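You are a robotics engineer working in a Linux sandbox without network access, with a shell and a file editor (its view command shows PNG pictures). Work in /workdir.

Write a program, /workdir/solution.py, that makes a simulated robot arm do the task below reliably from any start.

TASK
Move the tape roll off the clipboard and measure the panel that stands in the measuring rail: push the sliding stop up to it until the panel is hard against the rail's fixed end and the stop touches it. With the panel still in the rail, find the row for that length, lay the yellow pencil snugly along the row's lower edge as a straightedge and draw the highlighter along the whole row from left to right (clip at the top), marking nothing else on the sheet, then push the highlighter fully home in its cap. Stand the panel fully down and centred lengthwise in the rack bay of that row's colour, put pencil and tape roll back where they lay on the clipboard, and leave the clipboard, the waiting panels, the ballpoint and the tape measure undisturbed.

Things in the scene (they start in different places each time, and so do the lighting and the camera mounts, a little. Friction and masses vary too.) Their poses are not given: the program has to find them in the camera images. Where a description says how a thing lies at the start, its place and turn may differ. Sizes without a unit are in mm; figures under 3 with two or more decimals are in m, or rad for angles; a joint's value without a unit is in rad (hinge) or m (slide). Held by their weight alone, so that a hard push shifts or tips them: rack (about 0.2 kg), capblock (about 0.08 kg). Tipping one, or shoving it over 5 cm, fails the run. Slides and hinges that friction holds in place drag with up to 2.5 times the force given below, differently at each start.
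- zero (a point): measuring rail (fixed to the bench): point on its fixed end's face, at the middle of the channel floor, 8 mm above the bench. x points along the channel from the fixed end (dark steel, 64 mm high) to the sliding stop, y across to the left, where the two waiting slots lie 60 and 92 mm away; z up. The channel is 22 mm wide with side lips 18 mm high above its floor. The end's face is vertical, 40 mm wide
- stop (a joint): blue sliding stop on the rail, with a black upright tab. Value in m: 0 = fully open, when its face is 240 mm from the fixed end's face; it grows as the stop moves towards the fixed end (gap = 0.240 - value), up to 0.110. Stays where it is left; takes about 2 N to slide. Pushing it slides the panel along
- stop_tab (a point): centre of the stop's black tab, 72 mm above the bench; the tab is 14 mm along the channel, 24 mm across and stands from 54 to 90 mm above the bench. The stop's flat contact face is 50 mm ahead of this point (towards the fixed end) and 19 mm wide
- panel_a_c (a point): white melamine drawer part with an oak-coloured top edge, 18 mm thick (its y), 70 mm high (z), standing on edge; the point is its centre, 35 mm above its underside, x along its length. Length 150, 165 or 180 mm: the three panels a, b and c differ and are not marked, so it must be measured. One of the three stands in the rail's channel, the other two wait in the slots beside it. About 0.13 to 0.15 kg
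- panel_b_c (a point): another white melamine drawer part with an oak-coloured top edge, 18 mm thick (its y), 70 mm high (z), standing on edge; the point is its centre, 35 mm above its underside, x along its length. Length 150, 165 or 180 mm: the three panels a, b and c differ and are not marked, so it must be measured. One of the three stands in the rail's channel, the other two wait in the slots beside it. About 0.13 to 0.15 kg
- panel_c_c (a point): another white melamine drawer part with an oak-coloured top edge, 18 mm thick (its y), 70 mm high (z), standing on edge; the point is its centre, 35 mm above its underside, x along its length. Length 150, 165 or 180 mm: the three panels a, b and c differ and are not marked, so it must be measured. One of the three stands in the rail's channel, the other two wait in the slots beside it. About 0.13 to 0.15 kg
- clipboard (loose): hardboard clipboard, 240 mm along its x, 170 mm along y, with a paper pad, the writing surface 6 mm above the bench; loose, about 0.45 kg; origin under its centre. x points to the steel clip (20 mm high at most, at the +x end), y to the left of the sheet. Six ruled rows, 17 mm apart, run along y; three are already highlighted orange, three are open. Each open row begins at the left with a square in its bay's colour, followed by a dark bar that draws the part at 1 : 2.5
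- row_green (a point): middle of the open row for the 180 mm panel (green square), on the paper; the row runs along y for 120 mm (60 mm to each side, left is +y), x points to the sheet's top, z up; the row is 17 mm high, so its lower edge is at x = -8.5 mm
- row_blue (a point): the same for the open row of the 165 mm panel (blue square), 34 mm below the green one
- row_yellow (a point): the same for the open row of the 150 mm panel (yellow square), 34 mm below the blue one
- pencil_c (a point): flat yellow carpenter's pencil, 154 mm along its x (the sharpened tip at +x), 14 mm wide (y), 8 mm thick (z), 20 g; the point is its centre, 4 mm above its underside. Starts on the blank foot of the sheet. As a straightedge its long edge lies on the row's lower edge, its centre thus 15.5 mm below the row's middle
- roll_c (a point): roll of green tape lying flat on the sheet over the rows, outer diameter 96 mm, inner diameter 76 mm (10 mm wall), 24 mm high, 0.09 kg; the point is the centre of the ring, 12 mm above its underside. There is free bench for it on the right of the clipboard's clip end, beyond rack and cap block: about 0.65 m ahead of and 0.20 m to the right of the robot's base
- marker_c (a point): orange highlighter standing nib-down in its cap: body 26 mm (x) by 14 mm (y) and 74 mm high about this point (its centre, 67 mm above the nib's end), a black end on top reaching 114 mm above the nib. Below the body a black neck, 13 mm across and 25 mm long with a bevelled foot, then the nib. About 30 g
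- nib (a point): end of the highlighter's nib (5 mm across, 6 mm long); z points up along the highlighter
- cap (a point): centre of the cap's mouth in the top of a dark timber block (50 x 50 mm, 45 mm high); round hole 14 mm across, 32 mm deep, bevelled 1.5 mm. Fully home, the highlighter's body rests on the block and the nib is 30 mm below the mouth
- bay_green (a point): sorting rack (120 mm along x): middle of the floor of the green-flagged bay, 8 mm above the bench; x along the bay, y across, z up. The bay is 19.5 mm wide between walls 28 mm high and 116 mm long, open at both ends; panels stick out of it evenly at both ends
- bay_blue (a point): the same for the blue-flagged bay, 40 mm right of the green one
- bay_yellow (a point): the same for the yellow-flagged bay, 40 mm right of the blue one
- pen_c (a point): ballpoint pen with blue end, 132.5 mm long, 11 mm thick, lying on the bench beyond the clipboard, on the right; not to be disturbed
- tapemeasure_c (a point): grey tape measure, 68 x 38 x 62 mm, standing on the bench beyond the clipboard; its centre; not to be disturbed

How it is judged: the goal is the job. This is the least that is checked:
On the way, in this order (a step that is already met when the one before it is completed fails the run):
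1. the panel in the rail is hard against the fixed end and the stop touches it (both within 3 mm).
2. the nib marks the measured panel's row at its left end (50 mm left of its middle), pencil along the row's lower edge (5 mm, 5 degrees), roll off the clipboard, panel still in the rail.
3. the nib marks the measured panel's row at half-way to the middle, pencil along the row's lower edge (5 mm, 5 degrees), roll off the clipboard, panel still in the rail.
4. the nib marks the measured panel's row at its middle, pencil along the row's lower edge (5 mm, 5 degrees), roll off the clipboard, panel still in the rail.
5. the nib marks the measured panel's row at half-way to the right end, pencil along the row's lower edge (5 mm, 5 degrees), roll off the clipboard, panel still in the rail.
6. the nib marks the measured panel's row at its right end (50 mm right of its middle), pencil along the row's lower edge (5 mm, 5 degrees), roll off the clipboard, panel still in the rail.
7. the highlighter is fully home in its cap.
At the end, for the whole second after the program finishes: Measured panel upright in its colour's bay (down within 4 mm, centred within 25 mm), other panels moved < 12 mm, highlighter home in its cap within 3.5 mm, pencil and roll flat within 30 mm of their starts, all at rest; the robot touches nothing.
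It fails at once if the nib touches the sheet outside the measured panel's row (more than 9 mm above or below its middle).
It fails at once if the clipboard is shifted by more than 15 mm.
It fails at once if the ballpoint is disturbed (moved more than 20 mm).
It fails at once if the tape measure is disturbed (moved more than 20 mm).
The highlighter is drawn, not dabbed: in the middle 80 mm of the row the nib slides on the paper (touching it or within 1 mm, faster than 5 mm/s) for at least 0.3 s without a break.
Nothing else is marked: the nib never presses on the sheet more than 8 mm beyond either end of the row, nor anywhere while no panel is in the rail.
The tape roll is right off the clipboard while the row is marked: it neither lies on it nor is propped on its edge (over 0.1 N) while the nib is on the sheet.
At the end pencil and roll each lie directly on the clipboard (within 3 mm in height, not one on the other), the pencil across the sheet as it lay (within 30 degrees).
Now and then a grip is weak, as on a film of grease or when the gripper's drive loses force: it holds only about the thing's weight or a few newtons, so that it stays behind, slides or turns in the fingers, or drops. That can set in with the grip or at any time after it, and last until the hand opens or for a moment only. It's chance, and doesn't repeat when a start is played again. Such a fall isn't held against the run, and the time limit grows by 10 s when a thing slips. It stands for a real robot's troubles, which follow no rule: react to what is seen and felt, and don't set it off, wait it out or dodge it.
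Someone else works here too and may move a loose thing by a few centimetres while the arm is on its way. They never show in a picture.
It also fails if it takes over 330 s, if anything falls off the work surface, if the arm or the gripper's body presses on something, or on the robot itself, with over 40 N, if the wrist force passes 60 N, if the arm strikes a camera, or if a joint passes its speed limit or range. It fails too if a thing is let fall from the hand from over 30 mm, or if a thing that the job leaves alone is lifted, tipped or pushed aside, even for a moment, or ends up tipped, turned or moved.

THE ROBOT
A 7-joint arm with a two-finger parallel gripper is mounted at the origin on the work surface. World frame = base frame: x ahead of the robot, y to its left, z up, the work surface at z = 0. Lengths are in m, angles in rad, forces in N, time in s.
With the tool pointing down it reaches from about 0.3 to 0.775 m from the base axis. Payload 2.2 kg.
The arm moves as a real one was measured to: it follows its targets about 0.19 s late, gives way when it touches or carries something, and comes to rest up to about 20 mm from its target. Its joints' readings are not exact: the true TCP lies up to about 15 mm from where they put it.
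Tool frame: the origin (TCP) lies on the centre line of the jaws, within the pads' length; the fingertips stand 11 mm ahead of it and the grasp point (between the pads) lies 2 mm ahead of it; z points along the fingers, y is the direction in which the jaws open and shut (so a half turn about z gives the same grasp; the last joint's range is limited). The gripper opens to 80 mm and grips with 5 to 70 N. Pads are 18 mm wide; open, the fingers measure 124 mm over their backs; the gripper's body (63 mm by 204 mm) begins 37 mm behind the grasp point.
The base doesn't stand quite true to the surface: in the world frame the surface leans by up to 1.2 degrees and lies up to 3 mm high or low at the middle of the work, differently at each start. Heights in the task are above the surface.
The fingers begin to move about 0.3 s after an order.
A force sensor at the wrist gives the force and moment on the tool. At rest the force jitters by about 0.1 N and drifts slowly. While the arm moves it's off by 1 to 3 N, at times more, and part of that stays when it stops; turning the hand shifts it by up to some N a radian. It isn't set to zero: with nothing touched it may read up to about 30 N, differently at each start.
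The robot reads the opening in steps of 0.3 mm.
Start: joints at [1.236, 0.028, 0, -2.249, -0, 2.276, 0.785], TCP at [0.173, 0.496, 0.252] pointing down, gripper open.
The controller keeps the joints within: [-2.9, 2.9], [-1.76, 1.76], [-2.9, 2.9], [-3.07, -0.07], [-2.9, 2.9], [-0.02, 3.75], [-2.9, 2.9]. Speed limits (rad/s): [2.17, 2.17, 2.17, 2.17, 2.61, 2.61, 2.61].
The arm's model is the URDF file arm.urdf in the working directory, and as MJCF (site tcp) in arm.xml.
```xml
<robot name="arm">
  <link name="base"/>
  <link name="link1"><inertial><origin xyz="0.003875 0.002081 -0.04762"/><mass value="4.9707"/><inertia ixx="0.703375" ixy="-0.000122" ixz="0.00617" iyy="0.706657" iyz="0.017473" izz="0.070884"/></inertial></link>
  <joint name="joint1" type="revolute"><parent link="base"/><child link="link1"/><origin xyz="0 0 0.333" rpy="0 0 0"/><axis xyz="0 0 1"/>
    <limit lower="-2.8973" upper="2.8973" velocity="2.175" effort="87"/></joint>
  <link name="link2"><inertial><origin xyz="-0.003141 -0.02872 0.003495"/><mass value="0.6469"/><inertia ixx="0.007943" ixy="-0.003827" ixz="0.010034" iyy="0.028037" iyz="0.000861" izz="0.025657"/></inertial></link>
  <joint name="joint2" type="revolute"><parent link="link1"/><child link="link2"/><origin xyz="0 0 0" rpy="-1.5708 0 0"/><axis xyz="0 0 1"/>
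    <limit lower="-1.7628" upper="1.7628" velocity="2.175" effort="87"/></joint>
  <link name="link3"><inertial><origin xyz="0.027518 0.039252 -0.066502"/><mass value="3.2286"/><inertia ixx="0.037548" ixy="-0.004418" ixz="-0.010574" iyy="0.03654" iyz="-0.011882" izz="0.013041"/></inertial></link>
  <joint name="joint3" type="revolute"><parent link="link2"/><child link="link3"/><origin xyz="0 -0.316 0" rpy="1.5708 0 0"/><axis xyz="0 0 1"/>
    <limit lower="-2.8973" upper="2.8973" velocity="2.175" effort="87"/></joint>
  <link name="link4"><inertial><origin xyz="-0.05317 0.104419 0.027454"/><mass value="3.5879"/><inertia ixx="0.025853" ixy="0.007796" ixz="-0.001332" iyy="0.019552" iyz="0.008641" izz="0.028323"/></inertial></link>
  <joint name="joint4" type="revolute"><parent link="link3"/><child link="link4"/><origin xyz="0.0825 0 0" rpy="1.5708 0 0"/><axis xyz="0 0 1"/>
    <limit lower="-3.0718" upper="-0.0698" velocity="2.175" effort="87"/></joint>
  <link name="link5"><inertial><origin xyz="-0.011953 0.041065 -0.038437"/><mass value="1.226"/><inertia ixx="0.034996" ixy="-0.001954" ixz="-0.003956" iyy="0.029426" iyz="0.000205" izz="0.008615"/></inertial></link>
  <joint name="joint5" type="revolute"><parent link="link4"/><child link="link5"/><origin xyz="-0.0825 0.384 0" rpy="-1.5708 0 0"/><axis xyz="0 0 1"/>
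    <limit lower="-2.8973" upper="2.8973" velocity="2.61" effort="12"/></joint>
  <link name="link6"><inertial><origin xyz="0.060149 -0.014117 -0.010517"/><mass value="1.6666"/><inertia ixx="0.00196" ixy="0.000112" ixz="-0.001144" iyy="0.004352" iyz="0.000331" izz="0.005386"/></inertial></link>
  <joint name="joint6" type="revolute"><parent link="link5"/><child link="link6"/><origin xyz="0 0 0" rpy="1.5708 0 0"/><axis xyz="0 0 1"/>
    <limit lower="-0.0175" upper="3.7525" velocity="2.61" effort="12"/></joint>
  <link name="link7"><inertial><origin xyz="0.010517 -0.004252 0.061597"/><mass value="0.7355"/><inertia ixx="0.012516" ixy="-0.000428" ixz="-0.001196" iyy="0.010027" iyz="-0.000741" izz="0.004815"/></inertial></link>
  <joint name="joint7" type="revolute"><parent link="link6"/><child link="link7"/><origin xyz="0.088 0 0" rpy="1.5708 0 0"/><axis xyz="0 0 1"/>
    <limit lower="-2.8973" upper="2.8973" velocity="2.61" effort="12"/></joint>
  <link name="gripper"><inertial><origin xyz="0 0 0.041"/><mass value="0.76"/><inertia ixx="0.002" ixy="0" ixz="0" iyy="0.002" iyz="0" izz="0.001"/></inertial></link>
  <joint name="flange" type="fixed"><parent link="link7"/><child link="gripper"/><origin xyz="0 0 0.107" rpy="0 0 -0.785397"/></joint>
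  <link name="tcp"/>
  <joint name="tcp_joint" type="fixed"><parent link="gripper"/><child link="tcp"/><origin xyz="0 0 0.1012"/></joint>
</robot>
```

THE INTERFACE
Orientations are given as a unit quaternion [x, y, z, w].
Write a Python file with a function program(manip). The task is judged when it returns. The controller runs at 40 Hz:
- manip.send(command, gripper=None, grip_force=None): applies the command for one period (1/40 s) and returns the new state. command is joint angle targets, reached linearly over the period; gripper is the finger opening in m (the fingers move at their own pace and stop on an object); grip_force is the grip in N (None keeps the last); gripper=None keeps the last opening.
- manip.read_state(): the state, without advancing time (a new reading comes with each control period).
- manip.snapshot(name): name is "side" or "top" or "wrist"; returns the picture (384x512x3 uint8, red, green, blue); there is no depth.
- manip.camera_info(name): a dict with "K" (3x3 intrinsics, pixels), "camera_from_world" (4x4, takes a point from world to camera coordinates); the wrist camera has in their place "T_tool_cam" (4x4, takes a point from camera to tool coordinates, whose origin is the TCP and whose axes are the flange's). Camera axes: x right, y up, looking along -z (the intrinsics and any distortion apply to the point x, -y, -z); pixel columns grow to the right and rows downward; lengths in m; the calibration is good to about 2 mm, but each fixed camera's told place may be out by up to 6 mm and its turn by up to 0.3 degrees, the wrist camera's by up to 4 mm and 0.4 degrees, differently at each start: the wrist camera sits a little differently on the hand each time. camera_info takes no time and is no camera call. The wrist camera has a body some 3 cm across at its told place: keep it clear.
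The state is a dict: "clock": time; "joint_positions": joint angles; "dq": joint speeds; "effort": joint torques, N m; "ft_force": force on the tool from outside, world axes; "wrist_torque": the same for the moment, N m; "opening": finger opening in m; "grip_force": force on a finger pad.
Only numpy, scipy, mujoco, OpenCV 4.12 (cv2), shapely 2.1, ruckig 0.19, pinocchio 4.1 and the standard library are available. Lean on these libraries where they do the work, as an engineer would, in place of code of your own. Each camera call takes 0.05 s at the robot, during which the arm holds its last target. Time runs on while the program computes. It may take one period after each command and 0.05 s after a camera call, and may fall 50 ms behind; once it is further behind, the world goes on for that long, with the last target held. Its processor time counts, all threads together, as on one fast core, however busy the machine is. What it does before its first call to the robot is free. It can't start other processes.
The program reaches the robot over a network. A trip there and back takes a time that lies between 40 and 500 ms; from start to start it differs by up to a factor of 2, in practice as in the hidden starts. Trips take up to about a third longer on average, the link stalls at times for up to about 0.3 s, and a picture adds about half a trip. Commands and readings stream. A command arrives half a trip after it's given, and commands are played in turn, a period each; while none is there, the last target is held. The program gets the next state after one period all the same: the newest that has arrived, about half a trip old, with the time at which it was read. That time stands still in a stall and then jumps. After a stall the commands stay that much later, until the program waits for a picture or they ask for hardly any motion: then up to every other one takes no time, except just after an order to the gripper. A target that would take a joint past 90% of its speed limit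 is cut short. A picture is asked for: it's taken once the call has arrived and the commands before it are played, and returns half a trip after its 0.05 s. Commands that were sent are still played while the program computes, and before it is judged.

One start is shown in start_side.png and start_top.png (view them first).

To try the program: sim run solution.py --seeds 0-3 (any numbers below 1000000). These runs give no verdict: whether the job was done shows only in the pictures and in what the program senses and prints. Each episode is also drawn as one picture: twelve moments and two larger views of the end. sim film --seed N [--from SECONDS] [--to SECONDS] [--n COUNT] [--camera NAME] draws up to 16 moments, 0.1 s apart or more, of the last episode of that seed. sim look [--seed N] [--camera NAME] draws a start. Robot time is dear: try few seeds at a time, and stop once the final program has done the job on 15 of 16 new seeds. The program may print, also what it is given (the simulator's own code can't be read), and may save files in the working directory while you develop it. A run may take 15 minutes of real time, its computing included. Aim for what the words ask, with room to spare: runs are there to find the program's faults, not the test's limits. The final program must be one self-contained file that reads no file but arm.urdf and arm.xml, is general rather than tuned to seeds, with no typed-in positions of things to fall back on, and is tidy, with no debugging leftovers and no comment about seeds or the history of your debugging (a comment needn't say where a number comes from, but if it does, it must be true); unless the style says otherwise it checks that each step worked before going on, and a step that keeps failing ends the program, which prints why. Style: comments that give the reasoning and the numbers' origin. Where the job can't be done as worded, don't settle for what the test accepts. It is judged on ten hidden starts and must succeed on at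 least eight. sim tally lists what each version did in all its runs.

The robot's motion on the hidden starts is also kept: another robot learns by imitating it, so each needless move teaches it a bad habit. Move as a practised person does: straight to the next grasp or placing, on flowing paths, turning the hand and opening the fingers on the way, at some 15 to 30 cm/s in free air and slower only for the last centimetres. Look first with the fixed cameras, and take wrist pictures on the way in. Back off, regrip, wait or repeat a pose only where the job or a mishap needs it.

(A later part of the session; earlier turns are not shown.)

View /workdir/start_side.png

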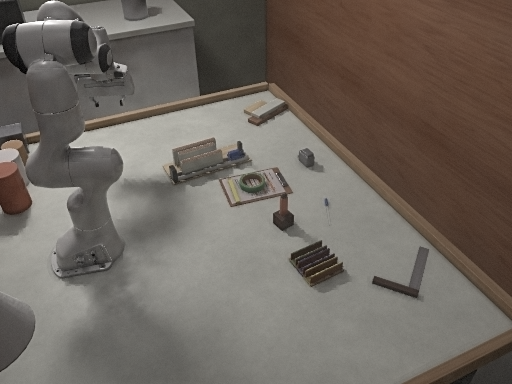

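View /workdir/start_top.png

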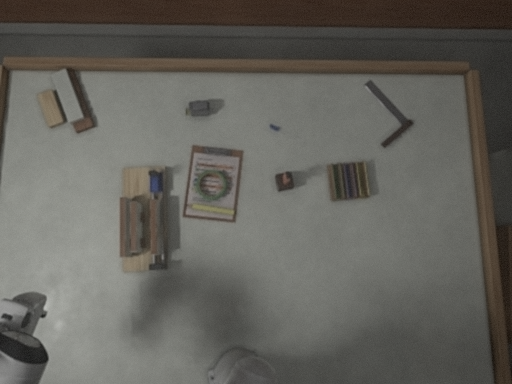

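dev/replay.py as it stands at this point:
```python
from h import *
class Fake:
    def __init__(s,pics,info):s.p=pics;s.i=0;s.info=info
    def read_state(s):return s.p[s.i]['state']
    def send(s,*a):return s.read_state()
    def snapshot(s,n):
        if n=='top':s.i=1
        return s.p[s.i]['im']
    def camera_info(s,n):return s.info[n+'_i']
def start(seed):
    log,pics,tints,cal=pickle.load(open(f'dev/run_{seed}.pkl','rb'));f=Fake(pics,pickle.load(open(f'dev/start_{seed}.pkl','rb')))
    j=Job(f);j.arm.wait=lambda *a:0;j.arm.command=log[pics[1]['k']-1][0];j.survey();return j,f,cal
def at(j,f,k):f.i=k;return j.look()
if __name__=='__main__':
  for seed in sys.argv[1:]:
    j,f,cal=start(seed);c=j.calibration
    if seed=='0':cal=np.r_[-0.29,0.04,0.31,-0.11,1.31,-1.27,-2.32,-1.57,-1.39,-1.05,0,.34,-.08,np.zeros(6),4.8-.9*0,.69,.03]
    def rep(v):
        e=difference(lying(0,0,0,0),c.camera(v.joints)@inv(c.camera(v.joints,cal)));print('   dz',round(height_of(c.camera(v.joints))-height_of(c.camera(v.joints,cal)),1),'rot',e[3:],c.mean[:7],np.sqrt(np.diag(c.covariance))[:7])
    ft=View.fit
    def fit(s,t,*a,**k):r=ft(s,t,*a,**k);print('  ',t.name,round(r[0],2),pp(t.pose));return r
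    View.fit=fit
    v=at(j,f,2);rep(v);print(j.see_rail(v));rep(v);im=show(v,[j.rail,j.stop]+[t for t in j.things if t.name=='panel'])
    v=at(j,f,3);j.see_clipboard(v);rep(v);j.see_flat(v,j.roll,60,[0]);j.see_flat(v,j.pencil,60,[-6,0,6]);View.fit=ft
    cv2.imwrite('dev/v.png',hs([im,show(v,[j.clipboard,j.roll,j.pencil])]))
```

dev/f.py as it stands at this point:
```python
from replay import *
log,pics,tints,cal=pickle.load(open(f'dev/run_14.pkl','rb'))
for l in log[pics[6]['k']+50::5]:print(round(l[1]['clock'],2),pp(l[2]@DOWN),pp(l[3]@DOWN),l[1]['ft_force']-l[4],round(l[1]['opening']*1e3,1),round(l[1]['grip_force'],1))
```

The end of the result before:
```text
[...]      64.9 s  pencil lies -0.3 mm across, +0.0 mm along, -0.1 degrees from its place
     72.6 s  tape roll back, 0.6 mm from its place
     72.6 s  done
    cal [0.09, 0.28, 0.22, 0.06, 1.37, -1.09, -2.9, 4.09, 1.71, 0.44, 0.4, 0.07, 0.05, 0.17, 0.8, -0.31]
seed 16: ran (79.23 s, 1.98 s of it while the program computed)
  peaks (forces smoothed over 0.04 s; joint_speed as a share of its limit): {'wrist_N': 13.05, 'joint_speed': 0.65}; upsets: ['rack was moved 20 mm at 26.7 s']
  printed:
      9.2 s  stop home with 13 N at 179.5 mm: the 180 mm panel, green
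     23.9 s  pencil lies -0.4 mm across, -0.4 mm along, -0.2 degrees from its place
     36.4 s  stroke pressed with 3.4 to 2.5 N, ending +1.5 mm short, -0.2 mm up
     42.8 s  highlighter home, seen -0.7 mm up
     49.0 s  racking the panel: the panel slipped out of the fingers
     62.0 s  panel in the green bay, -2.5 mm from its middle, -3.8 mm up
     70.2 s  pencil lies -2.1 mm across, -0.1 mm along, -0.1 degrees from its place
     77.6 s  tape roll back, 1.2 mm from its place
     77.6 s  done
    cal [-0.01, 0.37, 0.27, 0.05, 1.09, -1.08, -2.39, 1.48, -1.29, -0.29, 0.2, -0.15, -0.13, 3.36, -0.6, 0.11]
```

```bash
cd /workdir && cat > dev/f.py <<'E'
from replay import *
log,pics,tints,cal=pickle.load(open(f'dev/run_12.pkl','rb'))
for l in log[pics[7]['k']+20:pics[9]['k']-30:6]:print(round(l[1]['clock'],2),pp(l[2]@DOWN)[:3],pp(l[3]@DOWN),l[1]['ft_force']-l[4],round(l[1]['opening']*1e3,1),round(l[1]['grip_force'],1))
log,pics,tints,cal=pickle.load(open(f'dev/run_16.pkl','rb'))
for l in log[pics[10]['k']+70:pics[11]['k']-30:2]:print(round(l[1]['clock'],2),pp(l[2]@DOWN)[:3],pp(l[3]@DOWN),l[1]['ft_force']-l[4],round(l[1]['opening']*1e3,1),round(l[1]['grip_force'],1))
E
python3 dev/f.py
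```

```text
30.99 [587.45  80.47 101.47] [585.97  81.93 108.78  -0.08   0.    -0.52] [-0.56  0.03 -1.93] 13.8 45.0
31.12 [587.45  80.47  98.01] [586.67  82.17 104.24  -0.03  -0.07  -0.56] [-0.09 -0.26 -0.36] 13.8 45.0
31.28 [587.45  80.47  94.96] [586.95  82.27 101.37  -0.02  -0.02  -0.57] [ 0.3   0.23 -0.33] 13.8 45.0
31.42 [587.45  80.47  94.09] [587.03  82.36  97.94  -0.03  -0.01  -0.55] [ 0.1  -0.46 -0.17] 13.8 45.0
31.58 [587.45  80.47  94.09] [587.17  81.9   95.37  -0.04  -0.02  -0.56] [-0.63 -0.59 -0.46] 13.8 45.0
31.71 [587.45  80.47  94.09] [587.41  80.86  95.19  -0.06  -0.03  -0.63] [ 0.35 -0.64 -0.92] 13.8 45.0
31.88 [587.45  80.47  94.09] [587.45  80.4   94.77  -0.07  -0.01  -0.67] [-0.11 -0.08  1.44] 13.8 45.0
32.04 [587.45  80.47  92.72] [587.49  80.41  94.8   -0.06  -0.02  -0.67] [-0.07 -0.29  1.6 ] 13.8 45.0
32.18 [587.45  80.47  92.09] [587.48  80.39  94.67  -0.07  -0.01  -0.67] [-0.4  -0.15  3.13] 13.8 45.0
32.34 [587.45  80.47  92.09] [587.61  80.39  94.72  -0.06  -0.02  -0.68] [-0.94 -0.18  2.42] 13.8 45.0
32.49 [587.45  80.34  92.09] [587.6   80.4   94.71  -0.06  -0.02  -0.68] [-0.66 -0.33  2.46] 13.8 45.0
32.58 [587.44  79.16  92.09] [587.6   80.42  94.71  -0.06  -0.02  -0.67] [-0.82 -0.19  2.24] 13.8 45.0
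32.77 [587.41  76.07  92.09] [587.6   80.34  94.7   -0.06  -0.02  -0.68] [-1.21  0.06  2.67] 13.8 45.0
32.94 [587.35  70.64  92.09] [587.63  80.26  94.71  -0.06  -0.02  -0.67] [-0.96  0.35  2.51] 13.8 45.0
33.08 [587.28  62.78  92.09] [587.48  79.71  94.65  -0.07  -0.02  -0.55] [-0.54  0.29  1.95] 13.8 25.3
33.23 [587.17  52.71  92.09] [586.13  74.95  92.93  -0.09   0.12  -0.53] [-0.51  0.47  0.01] 14.0 2.2
33.39 [587.05  40.86  92.09] [585.59  66.79  91.46  -0.07   0.18  -0.61] [-0.67  1.14  1.59] 13.8 45.0
33.53 [586.92  27.85  92.09] [586.32  58.73  91.52  -0.03   0.13  -0.62] [0.49 0.32 1.1 ] 13.8 45.0
33.69 [586.78  14.39  92.09] [586.63  47.47  91.5   -0.02   0.11  -0.61] [0.1  1.52 0.69] 13.8 45.0
33.82 [586.65   1.22  92.09] [586.66  37.08  91.52  -0.02   0.11  -0.61] [ 0.8  -0.17  0.79] 13.8 45.0
33.99 [586.53 -10.92  92.09] [586.55  21.46  91.51  -0.02   0.11  -0.61] [0.21 1.26 0.31] 13.8 45.0
34.14 [586.42 -21.41  92.09] [586.41   8.08  91.52  -0.01   0.11  -0.6 ] [0.34 1.24 1.37] 13.8 45.0
34.29 [586.34 -29.75  92.09] [586.29  -4.52  91.52  -0.01   0.12  -0.6 ] [ 0.52 -0.1   1.1 ] 13.8 45.0
34.44 [586.28 -35.69  92.09] [586.14 -15.74  91.52  -0.     0.11  -0.6 ] [-0.1   0.31  0.61] 13.8 45.0
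34.58 [586.24 -39.24  92.09] [585.98 -24.51  91.55  -0.     0.11  -0.59] [0.29 0.03 0.47] 13.8 45.0
34.74 [586.22 -40.76  92.09] [585.77 -32.07  91.52  -0.01   0.1   -0.59] [ 0.51 -0.53  1.17] 13.8 45.0
34.89 [586.22 -41.02  92.09] [585.71 -36.63  91.53  -0.01   0.1   -0.59] [ 0.03 -0.1   0.55] 13.8 45.0
35.03 [586.22 -41.02  92.09] [585.69 -38.82  91.53  -0.01   0.1   -0.59] [0.16 0.29 0.52] 13.8 45.0
35.19 [586.22 -41.02  92.12] [585.69 -39.66  91.55  -0.     0.1   -0.61] [0.19 0.09 0.14] 13.8 45.0
35.32 [586.22 -41.02 100.6 ] [585.67 -39.79  91.53  -0.     0.1   -0.61] [-0.05  0.04  0.3 ] 13.8 45.0
35.49 [586.22 -41.02 124.61] [586.46 -40.05  93.55  -0.01   0.    -0.62] [ 0.37  0.16 -2.25] 13.8 45.0
35.63 [587.12 -44.07 145.54] [587.03 -40.5  110.1   -0.04   0.02  -0.61] [ 0.19 -1.64 -2.29] 13.8 45.0
35.78 [592.69 -62.88 151.  ] [586.77 -40.9  135.62  -0.05   0.11  -0.62] [-0.5  -0.36  0.53] 13.8 45.0
35.94 [602.93 -97.51 153.54] [588.8  -50.74 149.55  -0.07   0.09  -0.66] [ 0.03  1.27 -0.83] 13.8 45.0
36.08 [ 614.26 -135.83  156.35] [595.56 -75.52 153.55  -0.08  -0.04  -0.71] [-0.84  0.12  0.06] 13.8 45.0
36.24 [ 622.4  -163.33  158.36] [ 607.53 -116.29  156.71   -0.08   -0.05   -0.66] [0.3  0.61 0.42] 13.8 45.0
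36.33 [ 625.23 -172.91  159.07] [ 614.17 -137.91  158.08   -0.07   -0.02   -0.59] [ 0.56  0.66 -2.04] 13.8 45.0
36.33 [ 625.31 -173.18  159.09] [ 614.17 -137.91  158.08   -0.07   -0.02   -0.59] [ 0.56  0.66 -2.04] 13.8 45.0
37.18 [ 625.94 -173.15  157.75] [ 626.23 -172.93  159.61   -0.06    0.04   -0.67] [-0.23 -0.1   0.41] 13.8 45.0
37.33 [ 626.11 -173.63  147.  ] [ 626.19 -173.    159.57   -0.06    0.05   -0.68] [-0.31 -0.04  0.92] 13.8 45.0
37.47 [ 626.24 -173.98  139.11] [ 625.68 -173.08  154.91   -0.03    0.23   -0.68] [-0.2  -0.92  2.1 ] 13.8 45.0
37.62 [ 626.24 -173.98  137.91] [ 626.54 -173.77  143.1    -0.07    0.     -0.65] [-1.03  0.05 -0.34] 13.8 45.0
37.77 [ 626.24 -173.98  134.8 ] [ 626.72 -173.86  140.13   -0.06   -0.04   -0.66] [-0.69  0.11  1.3 ] 13.8 45.0
37.93 [ 626.24 -173.98  129.71] [ 626.65 -173.88  137.54   -0.05   -0.02   -0.66] [-0.69 -0.33  0.31] 13.8 45.0
38.08 [ 626.24 -173.98  123.3 ] [ 626.64 -173.89  133.59   -0.04   -0.01   -0.66] [-0.82  0.1   1.16] 13.8 45.0
38.23 [ 626.24 -173.98  116.65] [ 625.99 -173.78  127.22   -0.04    0.02   -0.65] [-0.54 -0.1   0.39] 13.8 45.0
38.34 [ 626.24 -173.98  110.87] [ 625.83 -173.74  122.47   -0.04    0.02   -0.64] [-0.14  0.54  1.34] 13.8 45.0
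38.52 [ 626.24 -173.98  106.85] [ 625.5  -173.68  115.98   -0.02    0.07   -0.64] [-0.63 -0.36  1.41] 13.8 45.0
38.68 [ 626.24 -173.98  104.93] [ 625.46 -173.64  111.2    -0.03    0.04   -0.63] [-0.81  0.23  0.85] 13.8 45.0
38.83 [ 626.24 -173.98  104.59] [ 625.4  -173.63  108.32   -0.03    0.03   -0.63] [-1.03 -0.04  0.54] 13.8 45.0
38.98 [ 626.24 -173.98  104.59] [ 625.35 -173.64  106.57   -0.03    0.02   -0.63] [-0.54 -0.16  0.95] 13.8 45.0
39.13 [ 626.24 -173.98  104.59] [ 625.22 -173.55  105.51   -0.02    0.06   -0.62] [-0.64 -0.04  0.95] 13.8 45.0
39.27 [ 626.24 -173.98  104.59] [ 624.45 -173.36  102.47    0.02    0.23   -0.62] [-0.15 -0.67  1.86] 13.8 45.0
39.41 [ 626.24 -173.98  104.59] [ 624.42 -173.34  100.41    0.03    0.26   -0.62] [-1.    0.41  4.49] 13.8 45.0
39.58 [ 626.24 -173.98  104.59] [ 624.4  -173.33  100.4     0.03    0.27   -0.62] [-0.67  0.3   3.89] 13.8 45.0
39.7 [ 626.24 -173.98  104.59] [ 624.42 -173.33  100.41    0.03    0.27   -0.62] [-0.97  0.26  3.87] 13.8 45.0
39.86 [ 626.24 -173.98  104.59] [ 624.68 -173.42  100.65    0.02    0.23   -0.62] [-0.56  0.32  0.56] 13.8 45.0
40.02 [ 626.24 -173.98  104.62] [ 626.53 -173.96  102.34   -0.04   -0.01   -0.62] [0.1  0.16 0.82] 22.9 0.0
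48.25 [420.61 310.88  68.15] [421.13 311.36  68.4   -0.05  -0.01  -2.1 ] [-0.45 -0.01  1.  ] 17.7 59.9
48.3 [420.61 310.88  69.09] [421.12 311.37  68.41  -0.05  -0.01  -2.1 ] [-0.55 -0.41  1.41] 17.7 59.9
48.35 [420.61 310.88  71.41] [421.12 311.35  68.4   -0.05  -0.01  -2.1 ] [-0.66 -0.56  1.57] 17.7 59.9
48.4 [420.61 310.88  75.44] [421.18 311.3   68.41  -0.05  -0.01  -2.12] [-0.49 -0.85  1.65] 17.9 16.5
48.46 [420.61 310.88  81.32] [421.17 311.33  68.41  -0.05  -0.01  -2.12] [-0.5  -0.98  1.12] 17.9 11.3
48.48 [420.61 310.88  89.04] [421.2  311.31  68.42  -0.05  -0.01  -2.13] [-0.93 -1.11  0.41] 17.9 11.0
48.52 [420.61 310.88  98.43] [421.23 311.31  68.44  -0.05  -0.01  -2.13] [-0.15 -0.86 -0.23] 17.9 10.9
48.59 [420.61 310.88 109.19] [421.55 311.38  69.63  -0.02  -0.05  -2.13] [ 0.35 -0.36 -1.5 ] 17.9 10.9
48.66 [420.61 310.88 120.97] [421.79 311.33  73.9   -0.05  -0.03  -2.15] [ 0.4  -1.09 -0.9 ] 17.9 10.9
48.68 [420.61 310.88 133.32] [421.84 311.31  76.46  -0.06  -0.03  -2.15] [ 0.88  0.04 -0.65] 17.9 10.9
48.73 [420.61 310.88 145.78] [422.02 311.34  83.1   -0.07  -0.05  -2.16] [ 0.42 -1.05 -1.35] 17.9 10.9
48.8 [420.61 310.88 157.88] [422.16 311.39  94.86  -0.07  -0.06  -2.17] [ 0.1  -1.37  0.04] 10.4 0.0
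48.84 [420.61 310.88 168.49] [422.25 311.51 103.77  -0.06  -0.07  -2.18] [-1.4  -1.18  0.38] 4.4 0.0
48.88 [420.61 310.88 175.62] [422.25 311.64 113.55  -0.06  -0.08  -2.17] [-0.26 -1.09  0.01] 1.8 0.0
48.91 [420.61 310.88 179.81] [422.2  311.69 119.7   -0.06  -0.09  -2.17] [-1.33 -0.19 -1.01] 1.0 0.0
49.0 [420.61 310.88 181.52] [421.68 311.5  142.93  -0.06  -0.09  -2.18] [ 0.94 -0.08  1.23] 0.5 0.0
49.05 [420.61 310.88 181.52] [421.18 311.22 155.15  -0.05  -0.1   -2.18] [ 1.89 -0.95  2.1 ] 0.5 0.0
49.1 [420.61 310.88 181.52] [420.77 310.98 166.2   -0.03  -0.13  -2.17] [ 0.35 -0.37  3.13] 0.5 0.0
49.16 [420.61 310.88 181.52] [420.33 310.69 175.85  -0.07  -0.1   -2.17] [-0.53  0.38  1.84] 0.5 0.0
49.2 [420.61 310.88 181.52] [420.18 310.59 180.15  -0.09  -0.07  -2.17] [ 0.05 -0.12  2.12] 0.5 0.0
49.25 [420.61 310.88 181.52] [420.19 310.6  183.03  -0.1   -0.06  -2.17] [ 0.17 -0.81  1.95] 0.5 0.0
```

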